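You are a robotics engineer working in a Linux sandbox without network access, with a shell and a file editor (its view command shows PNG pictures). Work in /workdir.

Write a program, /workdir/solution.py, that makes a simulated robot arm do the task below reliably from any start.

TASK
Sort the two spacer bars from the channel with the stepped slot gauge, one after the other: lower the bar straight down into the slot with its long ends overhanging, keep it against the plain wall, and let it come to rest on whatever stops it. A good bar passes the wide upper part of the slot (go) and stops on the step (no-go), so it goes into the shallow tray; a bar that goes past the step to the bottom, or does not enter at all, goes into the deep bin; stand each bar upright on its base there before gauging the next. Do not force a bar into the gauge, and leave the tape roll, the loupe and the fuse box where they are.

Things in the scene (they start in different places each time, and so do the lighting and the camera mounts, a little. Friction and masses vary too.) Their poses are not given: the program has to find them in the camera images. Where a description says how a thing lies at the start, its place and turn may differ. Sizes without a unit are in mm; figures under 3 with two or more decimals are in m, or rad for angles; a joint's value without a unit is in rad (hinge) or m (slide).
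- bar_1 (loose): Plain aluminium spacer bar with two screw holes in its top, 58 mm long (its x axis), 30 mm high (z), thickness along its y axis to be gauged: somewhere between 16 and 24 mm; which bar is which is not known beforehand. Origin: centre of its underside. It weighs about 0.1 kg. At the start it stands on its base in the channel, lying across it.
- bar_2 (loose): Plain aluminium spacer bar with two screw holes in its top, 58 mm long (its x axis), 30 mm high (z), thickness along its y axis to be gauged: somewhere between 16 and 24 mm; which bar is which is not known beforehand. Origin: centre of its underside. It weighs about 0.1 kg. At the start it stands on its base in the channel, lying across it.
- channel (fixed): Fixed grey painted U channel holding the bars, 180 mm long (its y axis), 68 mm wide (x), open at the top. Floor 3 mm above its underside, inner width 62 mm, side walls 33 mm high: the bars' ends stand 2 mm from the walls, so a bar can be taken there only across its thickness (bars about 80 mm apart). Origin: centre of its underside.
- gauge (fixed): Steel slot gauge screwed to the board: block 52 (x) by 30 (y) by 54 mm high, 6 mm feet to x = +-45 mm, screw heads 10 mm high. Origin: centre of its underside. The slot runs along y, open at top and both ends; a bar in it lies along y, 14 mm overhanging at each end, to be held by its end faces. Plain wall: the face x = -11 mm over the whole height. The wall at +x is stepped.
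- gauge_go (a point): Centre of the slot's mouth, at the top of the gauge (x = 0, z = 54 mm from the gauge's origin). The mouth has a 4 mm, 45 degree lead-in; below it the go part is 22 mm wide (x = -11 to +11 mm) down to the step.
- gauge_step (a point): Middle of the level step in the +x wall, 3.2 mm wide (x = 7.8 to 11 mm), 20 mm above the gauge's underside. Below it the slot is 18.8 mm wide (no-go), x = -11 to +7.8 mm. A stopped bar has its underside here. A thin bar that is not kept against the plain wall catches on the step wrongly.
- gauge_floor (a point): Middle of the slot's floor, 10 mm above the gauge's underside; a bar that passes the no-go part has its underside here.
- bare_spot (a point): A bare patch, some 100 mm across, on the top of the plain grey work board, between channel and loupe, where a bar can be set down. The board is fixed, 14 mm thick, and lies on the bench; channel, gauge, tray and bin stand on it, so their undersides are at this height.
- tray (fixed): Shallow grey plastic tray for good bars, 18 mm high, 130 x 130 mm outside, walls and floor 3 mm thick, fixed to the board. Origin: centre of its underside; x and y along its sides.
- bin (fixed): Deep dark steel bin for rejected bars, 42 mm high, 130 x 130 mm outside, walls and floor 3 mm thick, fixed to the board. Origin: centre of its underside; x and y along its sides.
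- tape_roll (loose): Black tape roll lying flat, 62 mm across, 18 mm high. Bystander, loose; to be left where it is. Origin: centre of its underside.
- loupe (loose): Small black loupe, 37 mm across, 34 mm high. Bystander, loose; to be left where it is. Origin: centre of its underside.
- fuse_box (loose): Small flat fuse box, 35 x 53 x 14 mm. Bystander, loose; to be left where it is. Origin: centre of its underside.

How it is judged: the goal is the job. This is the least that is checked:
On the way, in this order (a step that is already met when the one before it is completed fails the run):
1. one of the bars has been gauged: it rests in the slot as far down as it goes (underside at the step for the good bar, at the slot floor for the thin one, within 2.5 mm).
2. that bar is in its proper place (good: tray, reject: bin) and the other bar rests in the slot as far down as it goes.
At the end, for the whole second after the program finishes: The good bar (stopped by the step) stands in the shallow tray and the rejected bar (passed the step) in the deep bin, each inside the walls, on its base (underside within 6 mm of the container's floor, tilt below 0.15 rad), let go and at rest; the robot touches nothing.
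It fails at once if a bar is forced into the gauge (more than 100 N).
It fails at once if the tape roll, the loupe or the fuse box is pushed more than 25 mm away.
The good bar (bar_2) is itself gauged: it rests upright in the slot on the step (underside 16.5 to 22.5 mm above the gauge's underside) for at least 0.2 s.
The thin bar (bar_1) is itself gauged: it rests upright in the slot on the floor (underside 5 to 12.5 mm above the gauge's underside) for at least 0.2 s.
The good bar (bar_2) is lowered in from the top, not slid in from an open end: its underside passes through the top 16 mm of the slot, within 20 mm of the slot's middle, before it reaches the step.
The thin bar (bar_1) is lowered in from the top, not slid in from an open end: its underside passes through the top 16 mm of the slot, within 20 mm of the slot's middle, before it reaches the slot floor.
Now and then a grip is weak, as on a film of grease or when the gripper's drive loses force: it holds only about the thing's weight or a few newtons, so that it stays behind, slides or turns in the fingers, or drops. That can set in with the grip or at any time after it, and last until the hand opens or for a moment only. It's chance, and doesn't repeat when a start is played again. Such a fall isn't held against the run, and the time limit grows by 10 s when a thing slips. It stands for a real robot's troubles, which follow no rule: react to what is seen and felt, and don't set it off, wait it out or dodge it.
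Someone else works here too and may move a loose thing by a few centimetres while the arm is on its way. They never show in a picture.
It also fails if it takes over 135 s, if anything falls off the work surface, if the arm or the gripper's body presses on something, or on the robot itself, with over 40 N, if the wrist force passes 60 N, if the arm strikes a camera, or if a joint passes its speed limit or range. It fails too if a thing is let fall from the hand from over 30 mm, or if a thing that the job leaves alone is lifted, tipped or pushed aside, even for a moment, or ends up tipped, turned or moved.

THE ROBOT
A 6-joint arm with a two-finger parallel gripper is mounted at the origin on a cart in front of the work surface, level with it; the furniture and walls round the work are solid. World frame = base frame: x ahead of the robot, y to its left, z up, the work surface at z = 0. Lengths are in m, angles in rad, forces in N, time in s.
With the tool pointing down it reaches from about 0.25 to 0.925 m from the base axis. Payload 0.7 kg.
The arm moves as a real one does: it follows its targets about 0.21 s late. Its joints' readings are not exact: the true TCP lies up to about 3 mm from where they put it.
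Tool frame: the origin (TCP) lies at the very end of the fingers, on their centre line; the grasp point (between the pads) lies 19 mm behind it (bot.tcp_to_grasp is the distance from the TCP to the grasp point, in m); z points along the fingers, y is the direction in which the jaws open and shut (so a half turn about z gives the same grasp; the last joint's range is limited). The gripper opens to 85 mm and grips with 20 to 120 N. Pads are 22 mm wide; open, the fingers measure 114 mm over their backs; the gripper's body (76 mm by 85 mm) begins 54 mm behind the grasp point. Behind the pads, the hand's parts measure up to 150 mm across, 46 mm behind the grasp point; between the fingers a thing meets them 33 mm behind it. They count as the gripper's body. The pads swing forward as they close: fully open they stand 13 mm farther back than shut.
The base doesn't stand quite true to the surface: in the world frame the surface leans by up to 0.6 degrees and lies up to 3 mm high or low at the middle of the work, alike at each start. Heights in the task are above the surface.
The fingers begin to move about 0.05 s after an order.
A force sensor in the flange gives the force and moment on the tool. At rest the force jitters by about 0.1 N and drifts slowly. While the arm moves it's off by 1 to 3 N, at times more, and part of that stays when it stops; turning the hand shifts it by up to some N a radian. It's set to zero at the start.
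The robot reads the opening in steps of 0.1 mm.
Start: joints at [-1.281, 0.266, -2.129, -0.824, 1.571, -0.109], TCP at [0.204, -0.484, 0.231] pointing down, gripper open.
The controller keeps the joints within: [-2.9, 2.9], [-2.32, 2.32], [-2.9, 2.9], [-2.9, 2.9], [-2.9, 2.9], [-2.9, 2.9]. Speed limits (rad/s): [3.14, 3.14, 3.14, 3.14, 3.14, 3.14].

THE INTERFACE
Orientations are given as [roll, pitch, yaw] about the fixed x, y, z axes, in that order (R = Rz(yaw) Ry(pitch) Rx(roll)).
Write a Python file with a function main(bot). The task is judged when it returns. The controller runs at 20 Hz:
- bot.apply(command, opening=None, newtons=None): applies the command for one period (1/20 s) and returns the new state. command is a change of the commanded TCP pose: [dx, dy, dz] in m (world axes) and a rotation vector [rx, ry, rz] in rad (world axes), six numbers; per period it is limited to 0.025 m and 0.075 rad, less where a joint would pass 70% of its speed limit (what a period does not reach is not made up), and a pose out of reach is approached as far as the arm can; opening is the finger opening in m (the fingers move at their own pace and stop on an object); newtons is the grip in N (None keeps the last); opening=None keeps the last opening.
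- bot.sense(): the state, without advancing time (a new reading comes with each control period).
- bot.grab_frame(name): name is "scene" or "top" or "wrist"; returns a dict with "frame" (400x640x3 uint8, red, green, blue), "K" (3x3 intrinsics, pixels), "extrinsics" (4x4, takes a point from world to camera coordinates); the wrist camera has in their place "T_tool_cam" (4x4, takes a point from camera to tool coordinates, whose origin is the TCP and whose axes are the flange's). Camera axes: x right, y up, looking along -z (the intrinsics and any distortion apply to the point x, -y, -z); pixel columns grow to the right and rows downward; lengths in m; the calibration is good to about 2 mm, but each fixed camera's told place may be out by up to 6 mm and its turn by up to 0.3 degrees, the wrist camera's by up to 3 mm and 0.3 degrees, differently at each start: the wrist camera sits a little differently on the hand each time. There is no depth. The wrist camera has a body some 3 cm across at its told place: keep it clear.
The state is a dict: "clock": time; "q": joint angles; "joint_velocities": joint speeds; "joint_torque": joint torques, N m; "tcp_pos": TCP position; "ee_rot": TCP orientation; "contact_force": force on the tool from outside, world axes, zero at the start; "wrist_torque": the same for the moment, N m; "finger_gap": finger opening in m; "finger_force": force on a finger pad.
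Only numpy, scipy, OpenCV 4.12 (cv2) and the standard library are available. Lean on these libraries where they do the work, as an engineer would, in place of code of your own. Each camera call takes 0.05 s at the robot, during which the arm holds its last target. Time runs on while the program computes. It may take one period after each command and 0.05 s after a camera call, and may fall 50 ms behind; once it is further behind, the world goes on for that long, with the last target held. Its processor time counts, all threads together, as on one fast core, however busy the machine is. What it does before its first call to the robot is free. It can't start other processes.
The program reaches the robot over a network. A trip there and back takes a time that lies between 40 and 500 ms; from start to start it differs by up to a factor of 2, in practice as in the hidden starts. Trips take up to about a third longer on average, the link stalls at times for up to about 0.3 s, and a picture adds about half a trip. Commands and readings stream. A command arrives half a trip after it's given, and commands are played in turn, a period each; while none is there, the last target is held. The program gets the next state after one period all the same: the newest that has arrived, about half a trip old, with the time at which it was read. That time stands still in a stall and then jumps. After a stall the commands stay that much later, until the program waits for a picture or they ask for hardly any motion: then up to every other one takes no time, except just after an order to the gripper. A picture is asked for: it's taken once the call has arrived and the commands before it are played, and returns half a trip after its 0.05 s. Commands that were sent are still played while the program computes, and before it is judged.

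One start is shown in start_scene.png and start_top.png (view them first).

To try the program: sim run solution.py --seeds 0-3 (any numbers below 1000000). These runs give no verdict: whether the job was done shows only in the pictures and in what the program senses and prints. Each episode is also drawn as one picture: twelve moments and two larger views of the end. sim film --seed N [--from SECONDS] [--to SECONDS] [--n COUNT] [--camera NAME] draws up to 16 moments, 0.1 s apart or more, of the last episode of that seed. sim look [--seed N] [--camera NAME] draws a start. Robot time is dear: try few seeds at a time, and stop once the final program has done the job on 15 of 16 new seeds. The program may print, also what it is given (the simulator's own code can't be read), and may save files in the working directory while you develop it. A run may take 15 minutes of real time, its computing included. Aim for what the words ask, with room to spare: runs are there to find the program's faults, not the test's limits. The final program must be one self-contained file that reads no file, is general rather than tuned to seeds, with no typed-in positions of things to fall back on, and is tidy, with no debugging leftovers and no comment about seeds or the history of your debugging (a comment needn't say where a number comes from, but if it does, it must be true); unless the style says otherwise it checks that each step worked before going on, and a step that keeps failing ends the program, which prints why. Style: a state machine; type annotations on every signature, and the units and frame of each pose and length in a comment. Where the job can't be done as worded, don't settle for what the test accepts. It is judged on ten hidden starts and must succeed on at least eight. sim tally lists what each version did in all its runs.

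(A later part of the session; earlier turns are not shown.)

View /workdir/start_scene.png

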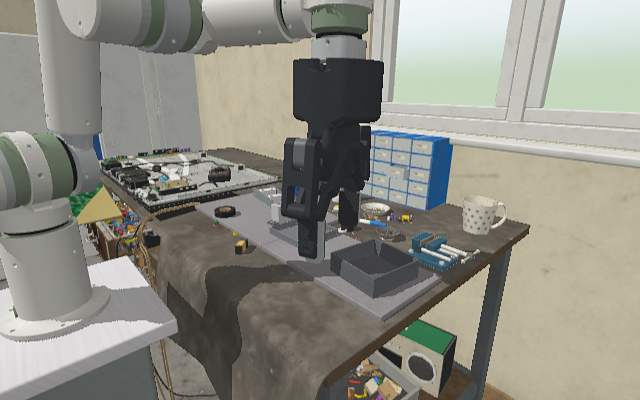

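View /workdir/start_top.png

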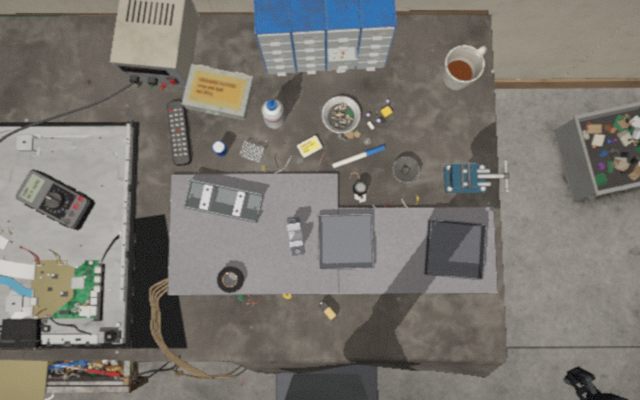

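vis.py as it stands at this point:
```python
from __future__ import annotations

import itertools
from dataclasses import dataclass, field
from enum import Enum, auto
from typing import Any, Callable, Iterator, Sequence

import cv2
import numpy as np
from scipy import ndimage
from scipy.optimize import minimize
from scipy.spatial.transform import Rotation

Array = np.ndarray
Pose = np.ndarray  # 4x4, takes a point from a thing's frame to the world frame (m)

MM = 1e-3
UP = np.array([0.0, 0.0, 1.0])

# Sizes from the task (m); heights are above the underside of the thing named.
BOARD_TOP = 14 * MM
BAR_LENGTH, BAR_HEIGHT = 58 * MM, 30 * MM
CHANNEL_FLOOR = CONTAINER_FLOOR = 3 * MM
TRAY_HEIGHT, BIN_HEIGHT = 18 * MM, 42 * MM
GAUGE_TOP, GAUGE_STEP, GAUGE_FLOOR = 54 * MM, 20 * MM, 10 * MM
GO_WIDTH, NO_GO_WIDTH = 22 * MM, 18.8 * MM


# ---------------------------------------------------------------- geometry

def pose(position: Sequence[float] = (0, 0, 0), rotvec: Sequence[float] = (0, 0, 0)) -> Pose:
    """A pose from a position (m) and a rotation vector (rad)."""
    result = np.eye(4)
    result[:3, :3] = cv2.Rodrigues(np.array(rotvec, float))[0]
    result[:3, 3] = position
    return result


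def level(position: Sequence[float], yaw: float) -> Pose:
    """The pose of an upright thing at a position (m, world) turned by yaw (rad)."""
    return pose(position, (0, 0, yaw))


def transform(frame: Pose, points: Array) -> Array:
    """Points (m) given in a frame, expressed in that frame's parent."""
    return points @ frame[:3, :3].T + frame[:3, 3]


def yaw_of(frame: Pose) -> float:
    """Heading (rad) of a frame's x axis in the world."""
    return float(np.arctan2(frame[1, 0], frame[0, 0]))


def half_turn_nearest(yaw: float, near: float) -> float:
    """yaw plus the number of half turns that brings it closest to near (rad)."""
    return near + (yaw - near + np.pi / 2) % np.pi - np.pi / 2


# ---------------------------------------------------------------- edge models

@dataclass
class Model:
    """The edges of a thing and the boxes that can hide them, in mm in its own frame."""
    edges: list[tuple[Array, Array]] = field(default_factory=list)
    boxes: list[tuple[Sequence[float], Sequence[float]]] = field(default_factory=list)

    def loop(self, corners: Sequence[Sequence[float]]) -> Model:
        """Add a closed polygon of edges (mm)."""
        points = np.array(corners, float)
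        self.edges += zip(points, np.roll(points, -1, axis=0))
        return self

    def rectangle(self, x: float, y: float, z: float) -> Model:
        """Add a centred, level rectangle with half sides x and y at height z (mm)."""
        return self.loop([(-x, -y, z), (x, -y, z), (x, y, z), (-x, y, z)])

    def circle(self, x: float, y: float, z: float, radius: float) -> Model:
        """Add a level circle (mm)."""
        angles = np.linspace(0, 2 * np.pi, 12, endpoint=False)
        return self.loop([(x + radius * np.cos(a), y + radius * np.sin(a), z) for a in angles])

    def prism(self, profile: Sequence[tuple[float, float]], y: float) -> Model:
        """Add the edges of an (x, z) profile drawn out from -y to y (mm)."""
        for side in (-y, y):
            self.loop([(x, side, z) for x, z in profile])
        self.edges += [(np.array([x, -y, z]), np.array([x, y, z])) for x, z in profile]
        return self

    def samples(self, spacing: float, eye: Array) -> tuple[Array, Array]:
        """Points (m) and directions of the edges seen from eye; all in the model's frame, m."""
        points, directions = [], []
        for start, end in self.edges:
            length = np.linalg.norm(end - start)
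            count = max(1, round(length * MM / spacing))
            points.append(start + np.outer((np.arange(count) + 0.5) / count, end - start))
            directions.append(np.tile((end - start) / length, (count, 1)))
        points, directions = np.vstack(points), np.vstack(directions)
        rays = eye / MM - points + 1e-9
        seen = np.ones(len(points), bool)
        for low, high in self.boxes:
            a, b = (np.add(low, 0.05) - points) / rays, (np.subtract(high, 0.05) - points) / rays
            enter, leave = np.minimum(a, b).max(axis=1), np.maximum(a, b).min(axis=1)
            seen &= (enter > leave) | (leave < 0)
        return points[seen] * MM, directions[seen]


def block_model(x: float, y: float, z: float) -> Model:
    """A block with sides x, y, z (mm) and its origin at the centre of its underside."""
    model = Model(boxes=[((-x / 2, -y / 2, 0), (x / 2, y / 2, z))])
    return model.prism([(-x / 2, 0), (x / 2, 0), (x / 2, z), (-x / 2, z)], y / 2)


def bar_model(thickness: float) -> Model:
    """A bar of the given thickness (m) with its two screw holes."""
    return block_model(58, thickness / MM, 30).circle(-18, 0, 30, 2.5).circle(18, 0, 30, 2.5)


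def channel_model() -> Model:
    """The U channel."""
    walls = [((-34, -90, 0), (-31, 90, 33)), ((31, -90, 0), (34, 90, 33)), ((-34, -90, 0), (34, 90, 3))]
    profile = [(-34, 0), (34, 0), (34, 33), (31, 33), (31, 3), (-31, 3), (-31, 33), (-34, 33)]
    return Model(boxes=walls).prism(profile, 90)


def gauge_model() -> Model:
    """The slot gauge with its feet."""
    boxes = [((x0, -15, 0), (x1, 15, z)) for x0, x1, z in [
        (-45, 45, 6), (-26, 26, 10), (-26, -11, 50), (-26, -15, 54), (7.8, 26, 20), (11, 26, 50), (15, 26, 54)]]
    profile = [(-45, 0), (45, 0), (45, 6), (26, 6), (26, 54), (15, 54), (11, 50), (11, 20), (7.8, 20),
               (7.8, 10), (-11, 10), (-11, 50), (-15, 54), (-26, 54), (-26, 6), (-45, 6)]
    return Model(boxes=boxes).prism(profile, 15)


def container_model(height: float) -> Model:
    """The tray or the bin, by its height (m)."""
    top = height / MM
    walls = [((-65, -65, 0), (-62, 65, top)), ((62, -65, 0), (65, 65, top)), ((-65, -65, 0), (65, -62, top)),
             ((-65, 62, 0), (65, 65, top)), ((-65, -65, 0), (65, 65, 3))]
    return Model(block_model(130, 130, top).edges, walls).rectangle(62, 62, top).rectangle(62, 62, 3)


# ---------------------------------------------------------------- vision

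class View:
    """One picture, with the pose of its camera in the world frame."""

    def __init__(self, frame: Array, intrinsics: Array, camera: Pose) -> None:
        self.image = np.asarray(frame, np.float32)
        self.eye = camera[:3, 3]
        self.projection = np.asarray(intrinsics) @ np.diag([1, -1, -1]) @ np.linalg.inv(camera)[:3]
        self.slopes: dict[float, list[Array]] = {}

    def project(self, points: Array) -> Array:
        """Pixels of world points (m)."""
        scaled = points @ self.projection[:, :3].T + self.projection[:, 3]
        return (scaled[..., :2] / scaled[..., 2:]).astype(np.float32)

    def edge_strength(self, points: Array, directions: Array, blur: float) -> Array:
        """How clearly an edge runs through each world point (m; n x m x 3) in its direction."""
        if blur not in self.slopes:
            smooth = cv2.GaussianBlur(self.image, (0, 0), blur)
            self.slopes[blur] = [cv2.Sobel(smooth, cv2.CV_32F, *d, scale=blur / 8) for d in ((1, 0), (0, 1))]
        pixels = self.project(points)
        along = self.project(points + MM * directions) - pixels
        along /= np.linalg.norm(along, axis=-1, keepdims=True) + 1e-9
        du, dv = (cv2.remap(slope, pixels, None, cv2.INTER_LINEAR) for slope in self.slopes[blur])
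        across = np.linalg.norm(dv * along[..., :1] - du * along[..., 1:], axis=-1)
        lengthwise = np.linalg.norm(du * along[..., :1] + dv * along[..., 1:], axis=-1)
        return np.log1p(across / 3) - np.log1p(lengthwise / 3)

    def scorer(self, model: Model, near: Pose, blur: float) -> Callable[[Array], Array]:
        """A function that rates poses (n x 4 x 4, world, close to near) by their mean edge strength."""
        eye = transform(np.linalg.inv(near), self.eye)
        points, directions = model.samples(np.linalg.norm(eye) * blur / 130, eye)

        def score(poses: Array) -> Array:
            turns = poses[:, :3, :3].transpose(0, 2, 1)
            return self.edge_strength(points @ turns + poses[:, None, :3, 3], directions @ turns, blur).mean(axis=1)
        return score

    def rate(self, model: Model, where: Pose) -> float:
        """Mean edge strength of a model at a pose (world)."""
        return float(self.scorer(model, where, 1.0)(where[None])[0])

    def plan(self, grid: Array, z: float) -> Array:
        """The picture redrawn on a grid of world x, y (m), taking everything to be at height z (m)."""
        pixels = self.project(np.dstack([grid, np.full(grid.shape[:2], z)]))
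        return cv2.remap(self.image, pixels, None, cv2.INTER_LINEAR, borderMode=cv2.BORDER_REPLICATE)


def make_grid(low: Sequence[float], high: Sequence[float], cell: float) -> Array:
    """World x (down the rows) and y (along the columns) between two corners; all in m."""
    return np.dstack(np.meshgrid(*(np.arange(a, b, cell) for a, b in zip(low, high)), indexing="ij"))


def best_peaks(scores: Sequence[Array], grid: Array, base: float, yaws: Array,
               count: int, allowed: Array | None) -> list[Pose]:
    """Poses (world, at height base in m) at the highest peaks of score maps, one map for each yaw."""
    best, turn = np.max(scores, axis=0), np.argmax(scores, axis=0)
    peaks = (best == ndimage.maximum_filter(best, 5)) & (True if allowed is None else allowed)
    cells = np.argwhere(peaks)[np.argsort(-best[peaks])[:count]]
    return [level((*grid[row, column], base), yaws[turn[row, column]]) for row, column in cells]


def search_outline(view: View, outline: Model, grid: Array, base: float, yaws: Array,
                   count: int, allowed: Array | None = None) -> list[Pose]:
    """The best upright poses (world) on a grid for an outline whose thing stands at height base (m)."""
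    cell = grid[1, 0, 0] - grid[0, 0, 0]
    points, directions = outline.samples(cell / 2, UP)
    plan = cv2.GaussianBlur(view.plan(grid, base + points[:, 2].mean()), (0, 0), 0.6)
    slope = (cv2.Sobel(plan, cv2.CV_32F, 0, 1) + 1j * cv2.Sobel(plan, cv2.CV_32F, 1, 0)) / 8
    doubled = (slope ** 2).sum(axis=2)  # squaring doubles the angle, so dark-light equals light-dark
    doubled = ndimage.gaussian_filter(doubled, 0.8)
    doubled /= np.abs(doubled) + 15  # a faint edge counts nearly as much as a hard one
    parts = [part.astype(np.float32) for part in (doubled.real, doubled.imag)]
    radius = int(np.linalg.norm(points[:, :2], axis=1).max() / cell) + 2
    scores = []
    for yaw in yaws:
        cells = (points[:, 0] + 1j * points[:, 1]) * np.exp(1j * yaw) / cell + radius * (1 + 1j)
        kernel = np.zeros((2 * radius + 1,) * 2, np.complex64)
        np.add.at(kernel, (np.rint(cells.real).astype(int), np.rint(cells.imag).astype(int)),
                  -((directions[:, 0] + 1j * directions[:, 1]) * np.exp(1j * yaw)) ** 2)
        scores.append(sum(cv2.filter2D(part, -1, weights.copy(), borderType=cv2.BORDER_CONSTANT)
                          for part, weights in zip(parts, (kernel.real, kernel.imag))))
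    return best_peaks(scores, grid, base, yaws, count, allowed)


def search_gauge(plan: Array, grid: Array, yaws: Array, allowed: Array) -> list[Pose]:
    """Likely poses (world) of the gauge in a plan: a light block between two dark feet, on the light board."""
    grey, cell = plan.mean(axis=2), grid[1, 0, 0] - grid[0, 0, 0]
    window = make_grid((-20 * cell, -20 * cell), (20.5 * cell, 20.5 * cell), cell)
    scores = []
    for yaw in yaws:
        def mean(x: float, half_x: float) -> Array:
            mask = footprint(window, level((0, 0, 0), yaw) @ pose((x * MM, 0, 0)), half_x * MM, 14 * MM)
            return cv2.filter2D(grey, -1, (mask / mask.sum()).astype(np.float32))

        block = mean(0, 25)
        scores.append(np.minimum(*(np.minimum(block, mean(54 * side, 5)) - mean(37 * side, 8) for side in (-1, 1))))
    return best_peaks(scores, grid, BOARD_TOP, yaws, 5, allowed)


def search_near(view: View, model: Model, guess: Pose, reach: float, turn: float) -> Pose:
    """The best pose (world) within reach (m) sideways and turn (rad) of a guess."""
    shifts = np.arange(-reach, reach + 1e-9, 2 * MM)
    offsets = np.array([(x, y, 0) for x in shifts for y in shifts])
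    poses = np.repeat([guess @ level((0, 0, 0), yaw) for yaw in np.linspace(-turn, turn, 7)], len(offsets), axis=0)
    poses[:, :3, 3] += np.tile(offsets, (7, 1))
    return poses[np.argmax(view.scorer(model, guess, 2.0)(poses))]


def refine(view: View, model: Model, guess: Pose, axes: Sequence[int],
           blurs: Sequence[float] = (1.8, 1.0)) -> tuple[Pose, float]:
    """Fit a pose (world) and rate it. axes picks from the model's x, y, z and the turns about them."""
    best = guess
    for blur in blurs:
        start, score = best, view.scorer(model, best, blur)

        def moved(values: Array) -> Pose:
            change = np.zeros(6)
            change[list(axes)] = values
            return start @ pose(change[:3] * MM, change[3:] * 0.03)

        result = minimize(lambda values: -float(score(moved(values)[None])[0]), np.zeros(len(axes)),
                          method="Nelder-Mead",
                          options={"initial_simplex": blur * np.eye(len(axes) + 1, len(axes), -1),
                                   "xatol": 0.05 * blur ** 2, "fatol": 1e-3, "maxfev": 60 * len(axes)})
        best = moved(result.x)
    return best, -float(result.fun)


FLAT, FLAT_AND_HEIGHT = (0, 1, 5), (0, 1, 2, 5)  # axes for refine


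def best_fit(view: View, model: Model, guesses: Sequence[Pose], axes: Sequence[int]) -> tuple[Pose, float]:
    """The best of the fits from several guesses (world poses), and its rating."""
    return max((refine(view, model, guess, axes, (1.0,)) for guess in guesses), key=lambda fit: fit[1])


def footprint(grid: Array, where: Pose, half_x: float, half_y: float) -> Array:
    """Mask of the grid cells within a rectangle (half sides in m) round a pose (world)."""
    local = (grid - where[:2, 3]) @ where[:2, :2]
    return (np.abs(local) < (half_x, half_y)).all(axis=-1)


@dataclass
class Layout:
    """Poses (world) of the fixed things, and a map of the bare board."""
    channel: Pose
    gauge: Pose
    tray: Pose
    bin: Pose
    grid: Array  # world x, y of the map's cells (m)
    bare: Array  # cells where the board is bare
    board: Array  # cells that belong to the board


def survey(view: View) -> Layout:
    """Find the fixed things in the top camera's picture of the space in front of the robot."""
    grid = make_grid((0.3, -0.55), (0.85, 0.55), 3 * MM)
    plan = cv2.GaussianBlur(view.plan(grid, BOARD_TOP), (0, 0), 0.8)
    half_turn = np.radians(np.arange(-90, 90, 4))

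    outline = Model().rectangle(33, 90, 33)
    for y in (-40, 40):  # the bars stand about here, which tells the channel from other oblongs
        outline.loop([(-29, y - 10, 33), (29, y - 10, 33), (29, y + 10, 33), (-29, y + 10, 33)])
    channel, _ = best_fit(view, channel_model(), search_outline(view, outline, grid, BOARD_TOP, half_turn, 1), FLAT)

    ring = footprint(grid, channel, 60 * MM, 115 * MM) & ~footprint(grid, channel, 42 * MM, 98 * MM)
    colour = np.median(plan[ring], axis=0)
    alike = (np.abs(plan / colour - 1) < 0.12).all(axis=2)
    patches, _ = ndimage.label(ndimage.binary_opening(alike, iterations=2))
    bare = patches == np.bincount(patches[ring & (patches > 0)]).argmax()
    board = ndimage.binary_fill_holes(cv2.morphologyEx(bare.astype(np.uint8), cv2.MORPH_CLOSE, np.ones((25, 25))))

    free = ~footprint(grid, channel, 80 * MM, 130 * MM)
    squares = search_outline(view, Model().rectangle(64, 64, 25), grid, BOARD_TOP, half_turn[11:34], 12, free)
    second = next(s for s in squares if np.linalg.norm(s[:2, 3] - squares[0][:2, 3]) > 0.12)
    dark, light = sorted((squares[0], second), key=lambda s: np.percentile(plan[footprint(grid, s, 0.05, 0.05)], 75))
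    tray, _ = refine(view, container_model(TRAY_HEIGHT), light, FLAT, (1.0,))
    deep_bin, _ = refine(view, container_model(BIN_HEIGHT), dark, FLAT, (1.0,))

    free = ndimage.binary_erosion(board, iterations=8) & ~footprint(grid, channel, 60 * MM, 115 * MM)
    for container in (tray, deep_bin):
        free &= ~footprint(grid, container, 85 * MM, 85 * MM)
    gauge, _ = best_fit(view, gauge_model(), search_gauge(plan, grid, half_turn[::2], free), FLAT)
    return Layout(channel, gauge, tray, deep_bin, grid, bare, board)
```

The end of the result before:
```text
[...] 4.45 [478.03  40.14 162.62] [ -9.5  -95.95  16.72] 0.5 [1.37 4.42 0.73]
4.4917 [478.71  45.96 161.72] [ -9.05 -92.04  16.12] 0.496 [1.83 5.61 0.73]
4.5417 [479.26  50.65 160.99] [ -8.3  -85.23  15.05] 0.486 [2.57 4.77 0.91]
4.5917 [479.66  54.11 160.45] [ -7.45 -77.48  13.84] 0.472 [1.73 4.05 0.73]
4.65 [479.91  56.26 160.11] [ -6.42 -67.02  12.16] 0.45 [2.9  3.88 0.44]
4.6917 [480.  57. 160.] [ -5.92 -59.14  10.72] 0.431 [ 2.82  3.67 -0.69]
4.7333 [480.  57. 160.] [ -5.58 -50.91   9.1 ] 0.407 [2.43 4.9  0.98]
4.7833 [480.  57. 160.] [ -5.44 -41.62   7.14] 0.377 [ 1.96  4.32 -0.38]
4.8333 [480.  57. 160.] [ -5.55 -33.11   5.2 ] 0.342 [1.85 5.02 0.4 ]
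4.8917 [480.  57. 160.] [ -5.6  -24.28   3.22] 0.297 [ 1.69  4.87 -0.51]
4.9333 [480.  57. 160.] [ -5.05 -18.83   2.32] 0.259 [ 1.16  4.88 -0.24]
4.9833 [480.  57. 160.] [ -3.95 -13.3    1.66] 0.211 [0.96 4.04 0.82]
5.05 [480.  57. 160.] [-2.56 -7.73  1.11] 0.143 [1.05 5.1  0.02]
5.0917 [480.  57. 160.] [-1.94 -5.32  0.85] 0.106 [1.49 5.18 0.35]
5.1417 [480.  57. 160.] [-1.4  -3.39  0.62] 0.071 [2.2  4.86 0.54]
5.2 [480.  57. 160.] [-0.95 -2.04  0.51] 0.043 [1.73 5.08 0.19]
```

```bash
cd /workdir; python3 - <<'E'
s=open('vis.py').read()
s=s.replace(".circle(-18, 0, 30, 2.5).circle(18, 0, 30, 2.5)",".circle(-18, 0, 30, 2.7).circle(18, 0, 30, 2.7)")
s=s.replace('''    return Model(boxes=boxes).prism(profile, 15)
''','''    model = Model(boxes=boxes).prism(profile, 15)
    for x, radius in itertools.product((-37, 37), (2.1, 4.6)):  # screw heads and their sockets
        model.circle(x, 0, 10, radius)
    return model
''')
s=s.replace('''def refine(view: View, model''','''def refine(views: Sequence[View], model''')
s=s.replace("start, score = best, view.scorer(model, best, blur)","start, scorers = best, [view.scorer(model, best, blur) for view in views]")
s=s.replace('''        result = minimize(lambda values: -float(score(moved(values)[None])[0]), np.zeros(len(axes)),
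                          method="Nelder-Mead",
''','''        def cost(values: Array) -> float:
            return -float(np.mean([score(moved(values)[None]) for score in scorers]))

        result = minimize(cost, np.zeros(len(axes)), method="Nelder-Mead",
''')
s=s.replace("refine(view, ","refine([view], ")
open('vis.py','w').write(s)
E
cat > ctl.py <<'E'


# ---------------------------------------------------------------- finding bars

@dataclass
class Sighting:
    """A bar as seen in a picture."""
    pose: Pose  # world
    thickness: float  # m
    rating: float

    @property
    def centre(self) -> Array:
        """Middle of the bar (m, world)."""
        return transform(self.pose, UP * BAR_HEIGHT / 2)


def hole_pairs(view: View, grid: Array, base: float) -> Iterator[Pose]:
    """Poses (world) of upright bars that would explain two dark dots; base (m) is their likely level."""
    grey = np.log(view.plan(grid, base + BAR_HEIGHT).mean(axis=2) + 20)
    xx, xy, yy = (ndimage.gaussian_filter(grey, 2.0, order=order) for order in ((2, 0), (1, 1), (0, 2)))
    dot = (xx + yy) / 2 - np.hypot((xx - yy) / 2, xy)  # the smaller curvature: positive only in a dark dot
    peaks = (dot == ndimage.maximum_filter(dot, 7)) & (dot > 0.015)
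    dots = [np.append(xy, base + BAR_HEIGHT) for xy in grid[peaks][np.argsort(-dot[peaks])[:14]]]
    for a, b in itertools.combinations(dots, 2):
        top = view.eye + ((a + b) / 2 - view.eye) * HOLE_PITCH / np.linalg.norm(b - a)
        if -18 * MM < top[2] - a[2] < 62 * MM:
            yield level(top - UP * BAR_HEIGHT, np.arctan2(*(b - a)[1::-1]))


def find_upright_bars(view: View, near: Array, reach: float, thickness: float | None) -> list[Sighting]:
    """Upright bars within reach (m) of the point near (m, world), which is at their likely underside."""
    grid = make_grid(near[:2] - reach - 25 * MM, near[:2] + reach + 25 * MM, MM)
    sizes = [thickness] if thickness else np.arange(16, 24.1, 1) * MM
    typical = bar_model(np.mean(sizes))
    found: list[Sighting] = []
    for guess in sorted(hole_pairs(view, grid, near[2]), key=lambda g: -view.rate(typical, g))[:3]:
        where, _ = refine([view], HOLES, guess, FLAT_AND_HEIGHT, (1.0,))
        size = max(sizes, key=lambda size: view.rate(bar_model(size), where))
        where, rating = refine([view], bar_model(size), where, FLAT_AND_HEIGHT, (1.0,))
        if rating > BAR_RATING and view.rate(HOLES, where) > HOLE_RATING:
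            found.append(Sighting(where, size, rating))
    return found


def holes_face(view: View, bar: Pose) -> bool:
    """Whether dark screw holes show where a bar at this pose (world) would have them."""
    spots = transform(bar, np.array([[(x, 0, 30) for x in xs] for xs in ((-18, 18), (-10, 10))]) * MM)
    hole, beside = cv2.remap(view.image, view.project(spots), None, cv2.INTER_LINEAR).mean(axis=(1, 2))
    return bool(hole < 0.72 * beside)


def find_fallen_bars(view: View, near: Array, reach: float, thickness: float) -> list[Sighting]:
    """Bars on a side, an end or their top within reach (m) of near (m, world, at their underside)."""
    grid = make_grid(near[:2] - reach - 35 * MM, near[:2] + reach + 35 * MM, 2 * MM)
    found = []
    for turn in ((np.pi / 2, 0, 0), (0, np.pi / 2, 0), (np.pi, 0, 0)):
        x, y, z = np.abs(pose(rotvec=turn)[:3, :3]) @ (BAR_LENGTH, thickness, BAR_HEIGHT) / MM
        guesses = search_outline(view, Model().rectangle(x / 2, y / 2, z), grid, near[2],
                                 np.radians(np.arange(0, 180, 7.5)), 6)
        guesses.sort(key=lambda guess: -view.rate(block_model(x, y, z), guess))
        where, rating = best_fit(view, block_model(x, y, z), guesses[:2], FLAT_AND_HEIGHT)
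        options = [where @ level(UP * z * MM / 2, yaw) @ pose(rotvec=turn) @ pose(-UP * BAR_HEIGHT / 2)
                   for yaw in (0, np.pi)]
        away, facing = sorted(options, key=lambda bar: bar[:3, 2] @ (view.eye - where[:3, 3]))
        if rating > FALLEN_RATING:
            found.append(Sighting(facing if holes_face(view, facing) else away, thickness, rating))
    return sorted(found, key=lambda sighting: -sighting.rating)[:1]


def find_in_hand(view: View, tool: Pose, hold: Pose, thickness: float) -> Pose | None:
    """The bar's pose in the tool frame, allowing for a slide or a turn from hold; None if it is not seen."""
    model = bar_model(thickness)
    jaw_axis = int(np.abs(hold[1, :3]).argmax())
    axes = (0, 1, 2, 3 + jaw_axis)
    where, rating = refine([view], model, tool @ hold, axes)
    if rating < BAR_RATING or np.abs(where - tool @ hold)[:3, 3].max() > 2.5 * MM:
        pads = pose((0, 0, -10 * MM))
        poses = np.array([tool @ pose((x * MM, 0, z * MM)) @ pads @ pose(rotvec=(0, turn, 0)) @ np.linalg.inv(pads) @ hold
                          for x in range(-9, 10, 3) for z in range(-9, 16, 3) for turn in np.arange(-0.96, 1, 0.08)])
        ranked = poses[np.argsort(-view.scorer(model, tool @ hold, 2.5)(poses))[:3]]
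        where, rating = max([(where, rating)] + [refine([view], model, guess, axes) for guess in ranked],
                            key=lambda fit: fit[1])
    return np.linalg.inv(tool) @ where if rating > HELD_RATING else None


# ---------------------------------------------------------------- the arm

class StepFailed(Exception):
    """A step did not work; the message says why."""


class BarLost(StepFailed):
    """The bar is no longer between the fingers."""


def pointing_down(position: Sequence[float], yaw: float) -> Pose:
    """Tool pose (world) with the TCP at position (m) and the camera's side towards yaw (rad)."""
    return level(position, yaw) @ pose(rotvec=(np.pi, 0, 0))


def shifted(where: Pose, shift: Array) -> Pose:
    """A pose (world) moved by shift (m, world)."""
    return pose(shift) @ where


def at_height(where: Pose, z: float) -> Pose:
    """A pose (world) moved to height z (m)."""
    return shifted(where, UP * (z - where[2, 3]))


def difference(start: Pose, end: Pose) -> Array:
    """Shift (m) and rotation vector (rad), both in world axes, from one pose to another."""
    return np.r_[end[:3, 3] - start[:3, 3], Rotation.from_matrix(end[:3, :3] @ start[:3, :3].T).as_rotvec()]


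def setback(opening: float) -> float:
    """How far (m) the fingertips stand behind the TCP at an opening (m)."""
    return 13 * MM * (opening / FULL_OPENING) ** 2.3


class Arm:
    """Smooth and guarded motions, the gripper and the cameras."""

    def __init__(self, bot: Any) -> None:
        self.bot = bot
        self.state = bot.sense()
        self.target = self.tool  # where the commands so far will bring the tool (world)
        self.opening = FULL_OPENING  # ordered finger opening (m)
        self.held_width: float | None = None  # finger gap (m) while a bar is held
        self.force_zero = np.zeros(3)

    @property
    def tool(self) -> Pose:
        """The tool's last reported pose (world)."""
        return pose(self.state["tcp_pos"], Rotation.from_euler("xyz", self.state["ee_rot"]).as_rotvec())

    @property
    def force(self) -> Array:
        """Force on the tool (N, world axes) since the last zeroing."""
        return np.asarray(self.state["contact_force"]) - self.force_zero

    def step(self, target: Pose) -> None:
        """Command a tool pose (world) for one period, and watch the grip."""
        self.state = self.bot.apply(difference(self.target, target), self.opening, GRIP_FORCE)
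        self.target = target
        if self.held_width and self.state["finger_gap"] < self.held_width - 4 * MM:
            self.held_width = None
            raise BarLost("the bar slipped out of the fingers")

    def wait(self, seconds: float) -> None:
        """Hold the target."""
        for _ in range(round(seconds / PERIOD)):
            self.step(self.target)

    def zero_force(self) -> None:
        """Take the present force reading for no contact."""
        self.force_zero = np.array(self.state["contact_force"])

    def move(self, *waypoints: Pose, speed: float = 0.35, guarded: bool = False) -> None:
        """Move through tool poses (world) at up to speed (m/s), rounding the corners."""
        rates, here = [], self.target
        for there in waypoints:
            change = difference(here, there)
            seconds = max(np.linalg.norm(change[:3]) / speed, np.linalg.norm(change[3:]) / TURN_SPEED,
                          abs(change[2]) / CLIMB_SPEED)
            count = int(seconds / PERIOD) + 1
            rates += [change / count] * count
            here = there
        for rate in signal.convolve(rates, np.array([[1], [2], [3], [3], [2], [1]]) / 12):
            self.step(shifted(at_turn(self.target, rate[3:]), rate[:3]))
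            if guarded and np.linalg.norm(self.force) > BUMP_FORCE:
                self.step(shifted(self.target, np.clip(self.tool[:3, 3] - self.target[:3, 3], -0.014, 0.014)))
                raise StepFailed("the hand met something on its way")
        self.step(here)

    def picture(self, settle: float = 0.35) -> View:
        """A wrist picture with the arm at rest."""
        self.wait(settle)
        for _ in range(4):
            shot = self.bot.grab_frame("wrist")
            self.state = self.bot.sense()
            if np.abs(self.state["joint_velocities"]).max() < 0.04:
                break
        return View(shot["frame"], shot["K"], self.tool @ shot["T_tool_cam"])

    def take_stock(self) -> None:
        """At rest and touching nothing: zero the force and take up the servo's standing error."""
        self.zero_force()
        self.target = self.tool

    def wait_for_fingers(self, reached: Callable[[float], bool]) -> float:
        """Wait until the finger gap (m) is steady at a value that is accepted; return the gap."""
        gaps: dict[float, float] = {}
        for _ in range(round(2 / PERIOD)):
            self.step(self.target)
            gaps[self.state["clock"]] = self.state["finger_gap"]
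            recent = list(gaps.values())[-3:]
            if len(recent) == 3 and np.ptp(recent) < 0.4 * MM and reached(recent[-1]):
                break
        return float(self.state["finger_gap"])

    def grip(self, width: float) -> float:
        """Close on something about width (m) wide and return the finger gap (m)."""
        before, self.opening = self.opening, 0.0
        gap = self.wait_for_fingers(lambda gap: gap < before - 2.5 * MM)
        if abs(gap - width) > 3 * MM:
            self.opening = before
            self.wait(0.4)
            raise StepFailed(f"the fingers closed to {gap / MM:.1f} mm instead of {width / MM:.1f} mm")
        self.held_width = gap
        return gap

    def release(self) -> None:
        """Let go of the bar, opening only a little."""
        width, self.held_width = self.held_width, None
        self.opening = width + RELEASE_PLAY
        if self.wait_for_fingers(lambda gap: gap > width + RELEASE_PLAY / 2) < width + RELEASE_PLAY / 2:
            raise StepFailed("the fingers did not open")

    def lower(self, stops: Sequence[float], press: Array | None = None, end: float | None = None,
              speed: float = CLIMB_SPEED) -> bool:
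        """Go down until something stops the load (True) or the TCP is at height end (False).

        stops are the TCP heights (m) at which contact may come; the arm creeps past each. end defaults to
        just below the last. press is a direction (world) in which to keep a light force meanwhile.
        """
        end = min(stops) - OVERTRAVEL if end is None else end
        idle, rate = 0.0, 0.0
        while idle < 1.2:
            aim, seen = self.target[2, 3], self.state["tcp_pos"][2]
            ahead = [stop + CREEP_ZONE for stop in stops if seen > stop - CREEP_ZONE]
            expected = any(abs(seen - stop) < 2 * CREEP_ZONE for stop in stops)
            if self.force[2] > (TOUCH_FORCE + (press is not None) * 2 if expected else BUMP_FORCE):
                self.step(at_height(self.target, min(seen, aim + 0.02)))
                return True
            if seen < end + 0.7 * MM:
                break
            rate = min(speed, rate + 0.03, *(CREEP_SPEED + 6 * max(0, aim - top) for top in ahead))
            shift = -UP * np.clip(aim - end, 0, rate * PERIOD)
            if press is not None:
                shift += press * np.clip(WALL_FORCE + self.force @ press, -4, 3) * PRESS_GAIN * PERIOD
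            idle += PERIOD * (aim <= end + 1e-6)
            self.step(shifted(self.target, shift))
        return False

    def touch(self, direction: Array, limit: float) -> bool:
        """Creep along a direction (world) for at most limit (m) until a light force answers."""
        start, origin = self.target, self.tool[:3, 3]
        for count in range(round((limit / CREEP_SPEED + 0.6) / PERIOD)):
            self.step(shifted(start, direction * min(limit, count * PERIOD * CREEP_SPEED)))
            if -self.force @ direction > TOUCH_FORCE:
                self.step(shifted(start, direction * ((self.tool[:3, 3] - origin) @ direction + 0.4 * MM)))
                return True
        return False


def at_turn(where: Pose, rotvec: Array) -> Pose:
    """A pose (world) turned about its own origin by a rotation vector (rad, world axes)."""
    return pose(where[:3, 3], rotvec) @ pose(-where[:3, 3]) @ where


# ---------------------------------------------------------------- planning grasps

def hand_points(opening: float) -> Array:
    """Points (m, tool frame) on the underside of the fingers, links, body and camera at an opening (m)."""
    half, tip = opening / MM / 2, -setback(opening) / MM
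    parts = [((-11, half, tip - 36), (11, half + 14.5, tip)), ((-18, 0, -66), (18, half + 32, -65)),
             ((-38, 0, -130), (38, 43, -73)), ((64, 0, -130), (94, 35, -128))]
    points = np.vstack([np.mgrid[tuple(slice(a, b, 1j * (2 + (b - a) // 9)) for a, b in zip(*part))].reshape(3, -1).T
                        for part in parts])
    return np.vstack([points, points * (1, -1, 1)]) * MM


def clearance(layout: Layout, points: Array, others: Sequence[Sighting]) -> float:
    """Least distance (m) from world points to the fixed things, the other bars and the clutter."""
    solids = [(layout.channel, channel_model()), (layout.gauge, gauge_model()),
              (layout.tray, container_model(TRAY_HEIGHT)), (layout.bin, container_model(BIN_HEIGHT))]
    solids += [(other.pose, bar_model(other.thickness)) for other in others]
    low_points = points[points[:, 2] < layout.gauge[2, 3] + CLUTTER_HEIGHT]
    cells = (low_points[:, :2] - layout.grid[0, 0]) / MAP_CELL
    least = ndimage.map_coordinates(layout.to_clutter, cells.T, order=1).min(initial=1.0)
    for where, model in solids:
        local = transform(np.linalg.inv(where), points) / MM
        for low, high in model.boxes:
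            outside = np.maximum(low - local, local - high)
            distance = np.linalg.norm(outside.clip(0), axis=1) + outside.max(axis=1).clip(None, 0)
            least = min(least, distance.min() * MM)
    return float(least)


def comfortable(tool: Pose) -> bool:
    """Whether a tool pose (world) keeps the last joint well inside its range."""
    azimuth = np.arctan2(tool[1, 3], tool[0, 3])
    return bool(np.cross(UP, tool[:3, 1]) @ (np.cos(azimuth), np.sin(azimuth), 0) > np.cos(np.radians(125)))


@dataclass
class Grasp:
    """A way to take a bar."""
    tool: Pose  # world
    width: float  # of the bar between the pads (m)
    opening: float  # of the fingers on the way in (m)
    rights: Array  # rotation vector (rad, world) to give the bar before it is put down


def list_grasps(bar: Sighting) -> Iterator[Grasp]:
    """Grasps on a bar, the most useful first: those that can right a fallen bar, then by the ends."""
    sizes = np.array([BAR_LENGTH, bar.thickness, BAR_HEIGHT])
    axes = bar.pose[:3, :3].T
    height = np.abs(axes[:, 2]) @ sizes
    tips = bar.centre + UP * (max(TIP_HEIGHT, height - 25 * MM) - height / 2)
    fallen = axes[2, 2] < 0.7
    for righting, index, sign in itertools.product((True, False) if fallen else (False,), range(3), (1, -1)):
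        jaws = sign * axes[index]
        if abs(jaws[2]) > 0.5 or (righting and index == 2):
            continue
        tool = pointing_down(tips, np.arctan2(jaws[1], jaws[0]) + np.pi / 2)
        rights = tool[:3, 1] * np.copysign(np.pi / 2, np.cross(axes[2], UP) @ jaws) * righting
        tool = at_turn(tool, -rights / 2) @ pose(UP * setback(sizes[index]))
        if comfortable(tool):
            for play in (18 * MM, 10 * MM):
                yield Grasp(tool, sizes[index], sizes[index] + play, rights)


def choose_spot(layout: Layout) -> Array:
    """The point (m, world) of bare board that leaves the hand most room, near the channel and the gauge."""
    grid = layout.grid
    things = (footprint(grid, layout.channel, 34 * MM, 90 * MM) | footprint(grid, layout.gauge, 45 * MM, 15 * MM)
              | footprint(grid, layout.tray, 65 * MM, 65 * MM) | footprint(grid, layout.bin, 65 * MM, 65 * MM))
    room = np.minimum.reduce([ndimage.distance_transform_edt(~things) * MAP_CELL,
                              ndimage.distance_transform_edt(layout.bare) * MAP_CELL + 30 * MM,
                              layout.to_clutter - 25 * MM + ~layout.board])
    detour = sum(np.linalg.norm(grid - thing[:2, 3], axis=2) for thing in (layout.channel, layout.gauge))
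    best = np.argmax(np.minimum(room, 80 * MM) - 0.03 * detour)
    if room.flat[best] < 50 * MM:
        raise StepFailed("there is no bare spot on the board")
    return np.append(grid.reshape(-1, 2)[best], layout.gauge[2, 3])


# ---------------------------------------------------------------- the job

class State(Enum):
    SURVEY = auto()
    LOCATE_CONTAINERS = auto()
    LOCATE_GAUGE = auto()
    NEXT_BAR = auto()
    FIND = auto()
    TAKE = auto()
    PARK = auto()
    INSERT = auto()
    READ = auto()
    DELIVER = auto()
    RECOVER = auto()
    DONE = auto()


class Sorter:
    """The state machine. Each state is the method of that name; it returns the next state."""

    layout: Layout
    spot: Array  # where a bar is put down to change the grip (m, world)
    expected: Pose  # where the present bar should be (world)
    bar: Sighting  # the present bar as last seen
    grasp: Grasp
    hold: Pose  # the held bar's pose in the tool frame

    def __init__(self, bot: Any) -> None:
        self.arm = Arm(bot)
        self.waiting: list[Sighting] = []  # bars seen in the channel and not yet taken
        self.finished: list[Sighting] = []
        self.thickness: float | None = None  # of the present bar, once it has been between the fingers (m)
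        self.good: bool | None = None  # the gauge's verdict on the present bar
        self.visits: Counter[State] = Counter()

    def run(self) -> None:
        """Step through the states until the job is done or a step has been tried too often."""
        state, trouble = State.SURVEY, "it did not get the bar any further"
        while state is not State.DONE:
            self.visits[state] += 1
            if self.visits[state] > MAX_VISITS.get(state, 3):
                print(f"Stopped: {state.name} was tried too often; {trouble}.")
                return
            try:
                state = getattr(self, state.name.lower())()
            except StepFailed as failure:
                trouble = str(failure)
                print(f"{state.name} failed: {trouble}.")
                if state.value > State.NEXT_BAR.value:
                    self.note_drop(failure)
                    state = State.RECOVER
        print("Both bars are gauged and sorted.")

    # -- helpers

    @property
    def board(self) -> float:
        """Height of the board's top (m, world)."""
        return float(self.layout.gauge[2, 3])

    @property
    def slot_yaw(self) -> float:
        """Tool yaw (rad) with the jaws along the slot and the camera away from the robot."""
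        return half_turn_nearest(yaw_of(self.layout.gauge), 0.0)

    @property
    def container(self) -> Pose:
        """Pose (world) of the container that the verdict calls for."""
        return self.layout.tray if self.good else self.layout.bin

    def note_drop(self, failure: StepFailed) -> None:
        """After a slip, expect the bar below the place where the hand was."""
        if isinstance(failure, BarLost):
            self.expected = at_height(self.arm.tool @ self.hold, self.board)

    def travel(self, goal: Pose, height: float) -> None:
        """Go to a tool pose (world) by way of at least the given TCP height (m)."""
        here = self.arm.target
        if here[2, 3] < height - 5 * MM:
            self.arm.move(at_height(here, height))
        ways = [goal] if goal[2, 3] >= height else [at_height(goal, height), goal]
        turn = heading(goal) - heading(here)
        if abs(turn) > np.pi / 2:  # turn by the front, never through the last joint's dead zone
            ways.insert(0, pointing_down((self.arm.target[:3, 3] + ways[0][:3, 3]) / 2, heading(here) + turn / 2))
        self.arm.move(*ways)

    def look_at(self, point: Array, yaw: float, back: float, height: float) -> View:
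        """A picture with the TCP at height (m) over the board and back (m) short of a point (m, world)."""
        tool = at_height(pointing_down(point, yaw) @ pose((-back, 0, 0)), self.board + height)
        self.travel(tool, self.board + CRUISE_HEIGHT)
        view = self.arm.picture()
        self.arm.take_stock()
        return view

    def carry_over(self, goal: Pose) -> View:
        """Carry the bar to above a pose (world) and measure how it now lies in the hand."""
        tool = goal @ np.linalg.inv(self.hold)
        height = self.board + CARRY_HEIGHT + max(tool[2, 3] - goal[2, 3], 0)
        self.travel(at_height(tool, height), height)
        view = self.arm.picture()
        self.arm.take_stock()
        self.arm.wait(PERIOD)
        hold = find_in_hand(view, self.arm.target, self.hold, self.thickness)
        if hold is None:
            print("The bar is felt in the hand but not seen there.")
        else:
            self.hold = hold
        return view

    def held_firmly(self) -> bool:
        """Whether the bar is still about as it was gripped: upright and well up between the pads."""
        return bool(-self.hold[2, 2] > np.cos(np.radians(10)) and self.hold[2, 3] < 16 * MM)

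    def put_down(self, goal: Pose) -> None:
        """Lower the bar from above a pose (world, on a surface) until it stands there, and let go."""
        arm = self.arm
        tool = goal @ np.linalg.inv(self.hold)
        corners = transform(goal, np.array(list(itertools.product(
            (-BAR_LENGTH / 2, BAR_LENGTH / 2), (-self.thickness / 2, self.thickness / 2), (0, BAR_HEIGHT)))))
        stop = tool[2, 3] + goal[2, 3] - corners[:, 2].min()
        above = at_height(tool, arm.target[2, 3])
        if np.linalg.norm(difference(arm.target, above)[3:]) > 0.05:
            arm.move(above)
        else:
            self.align(above)
        self.expected = at_height(goal, goal[2, 3])
        if arm.lower([stop]) and arm.target[2, 3] > stop + 8 * MM:
            raise StepFailed("the bar met something above the surface")
        arm.release()

    def align(self, tool: Pose) -> None:
        """Make a small correction to a tool pose (world)."""
        self.arm.move(tool, speed=0.05)

    def slot_depth(self, bar: Sighting) -> float | None:
        """Height (m) of an upright bar's underside in the gauge's frame, or None if it is not in the slot."""
        local = np.linalg.inv(self.layout.gauge) @ bar.pose
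        lies_along = abs(local[1, 0]) > 0.97 and local[2, 2] > 0.9
        inside = abs(local[0, 3]) < 8 * MM and abs(local[1, 3]) < 20 * MM
        return float(local[2, 3]) if lies_along and inside else None

    def in_container(self, bar: Sighting) -> bool:
        """Whether a gauged bar stands on the floor of its container."""
        local = np.linalg.inv(self.container) @ bar.pose
        return bool(self.good is not None and local[2, 2] > 0.9 and np.abs(local[:2, 3]).max() < 55 * MM
                    and local[2, 3] < 12 * MM)

    def pick_out(self, bars: list[Sighting]) -> Sighting | None:
        """The present bar among those seen: the nearest to its expected place that is not another one."""
        def distance(bar: Sighting, where: Pose) -> float:
            return float(np.linalg.norm(bar.pose[:2, 3] - where[:2, 3]))

        others = self.finished + (self.waiting if self.thickness else [])
        bars = [bar for bar in bars if all(distance(bar, other.pose) > 12 * MM for other in others)]
        return min(bars, key=lambda bar: distance(bar, self.expected), default=None)

    def route(self) -> State:
        """What to do with the bar that has just been seen."""
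        self.expected = self.bar.pose
        if self.in_container(self.bar):
            self.finished.append(self.bar)
            return State.NEXT_BAR
        return State.TAKE

    # -- states

    def survey(self) -> State:
        """Find the fixed things roughly in the top camera's picture."""
        shot = self.arm.bot.grab_frame("top")
        self.layout = survey(View(shot["frame"], shot["K"], np.linalg.inv(shot["extrinsics"])))
        return State.LOCATE_CONTAINERS

    def locate_containers(self) -> State:
        """Fit the tray and the bin in one wrist picture."""
        layout = self.layout
        view = self.look_at((layout.tray[:3, 3] + layout.bin[:3, 3]) / 2, 0.0, 20 * MM, 190 * MM)
        fits = [refine([view], model, search_near(view, model, guess, 22 * MM, 0.09), FLAT) for model, guess in
                ((container_model(TRAY_HEIGHT), layout.tray), (container_model(BIN_HEIGHT), layout.bin))]
        if min(rating for _, rating in fits) < FIXTURE_RATING:
            raise StepFailed("the tray and the bin are not where the top camera put them")
        (layout.tray, _), (layout.bin, _) = fits
        return State.LOCATE_GAUGE

    def locate_gauge(self) -> State:
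        """Fit the gauge, looking at both walls of the slot to tell the stepped one from the plain one."""
        layout, model = self.layout, gauge_model()
        pivot = pointing_down(layout.gauge[:3, 3] + UP * 30 * MM, self.slot_yaw)
        self.travel(pivot @ pose(rotvec=(0, 0.68, 0)) @ pose((0, 0, -85 * MM)), self.board + CRUISE_HEIGHT)
        slanted = self.arm.picture()
        rough, _ = refine([slanted], model, search_near(slanted, model, layout.gauge, 20 * MM, 0.15), FLAT)
        yaw = half_turn_nearest(yaw_of(rough), 0.0)
        views = [self.look_at(rough[:3, 3], yaw, back, 95 * MM) for back in (55 * MM, -10 * MM)]
        guess = search_near(views[1], model, rough, 8 * MM, 0.06)
        fits = [refine(views, model, guess @ level((0, 0, 0), turn), FLAT_AND_HEIGHT) for turn in (0, np.pi)]
        gauge, rating = max(fits, key=lambda fit: 2 * fit[1] + refine([slanted], model, fit[0], FLAT_AND_HEIGHT)[1])
        if rating < FIXTURE_RATING:
            raise StepFailed("the gauge is not where the top camera put it")
        shift = gauge[:3, 3] - layout.gauge[:3, 3]  # the top camera's error, the same for the whole map
        layout.gauge, layout.channel, layout.grid = gauge, shifted(layout.channel, shift), layout.grid + shift[:2]
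        layout.tray, layout.bin = (at_height(where, gauge[2, 3]) for where in (layout.tray, layout.bin))
        self.spot = choose_spot(layout)
        return State.NEXT_BAR

    def next_bar(self) -> State:
        """Start on the next bar in the channel."""
        if len(self.finished) == BAR_COUNT:
            return State.DONE
        self.visits.clear()
        self.thickness = self.good = None
        channel = self.layout.channel
        places = [channel @ pose((0, y, CHANNEL_FLOOR)) for y in (-40 * MM, 40 * MM)]
        nearer = min(places, key=lambda place: np.linalg.norm(place[:3, 3] - self.spot))
        self.expected = self.waiting[0].pose if self.waiting else nearer
        self.waiting = []
        return State.FIND

    def find(self) -> State:
        """Look at the place where the bar should be."""
        ...
E
```

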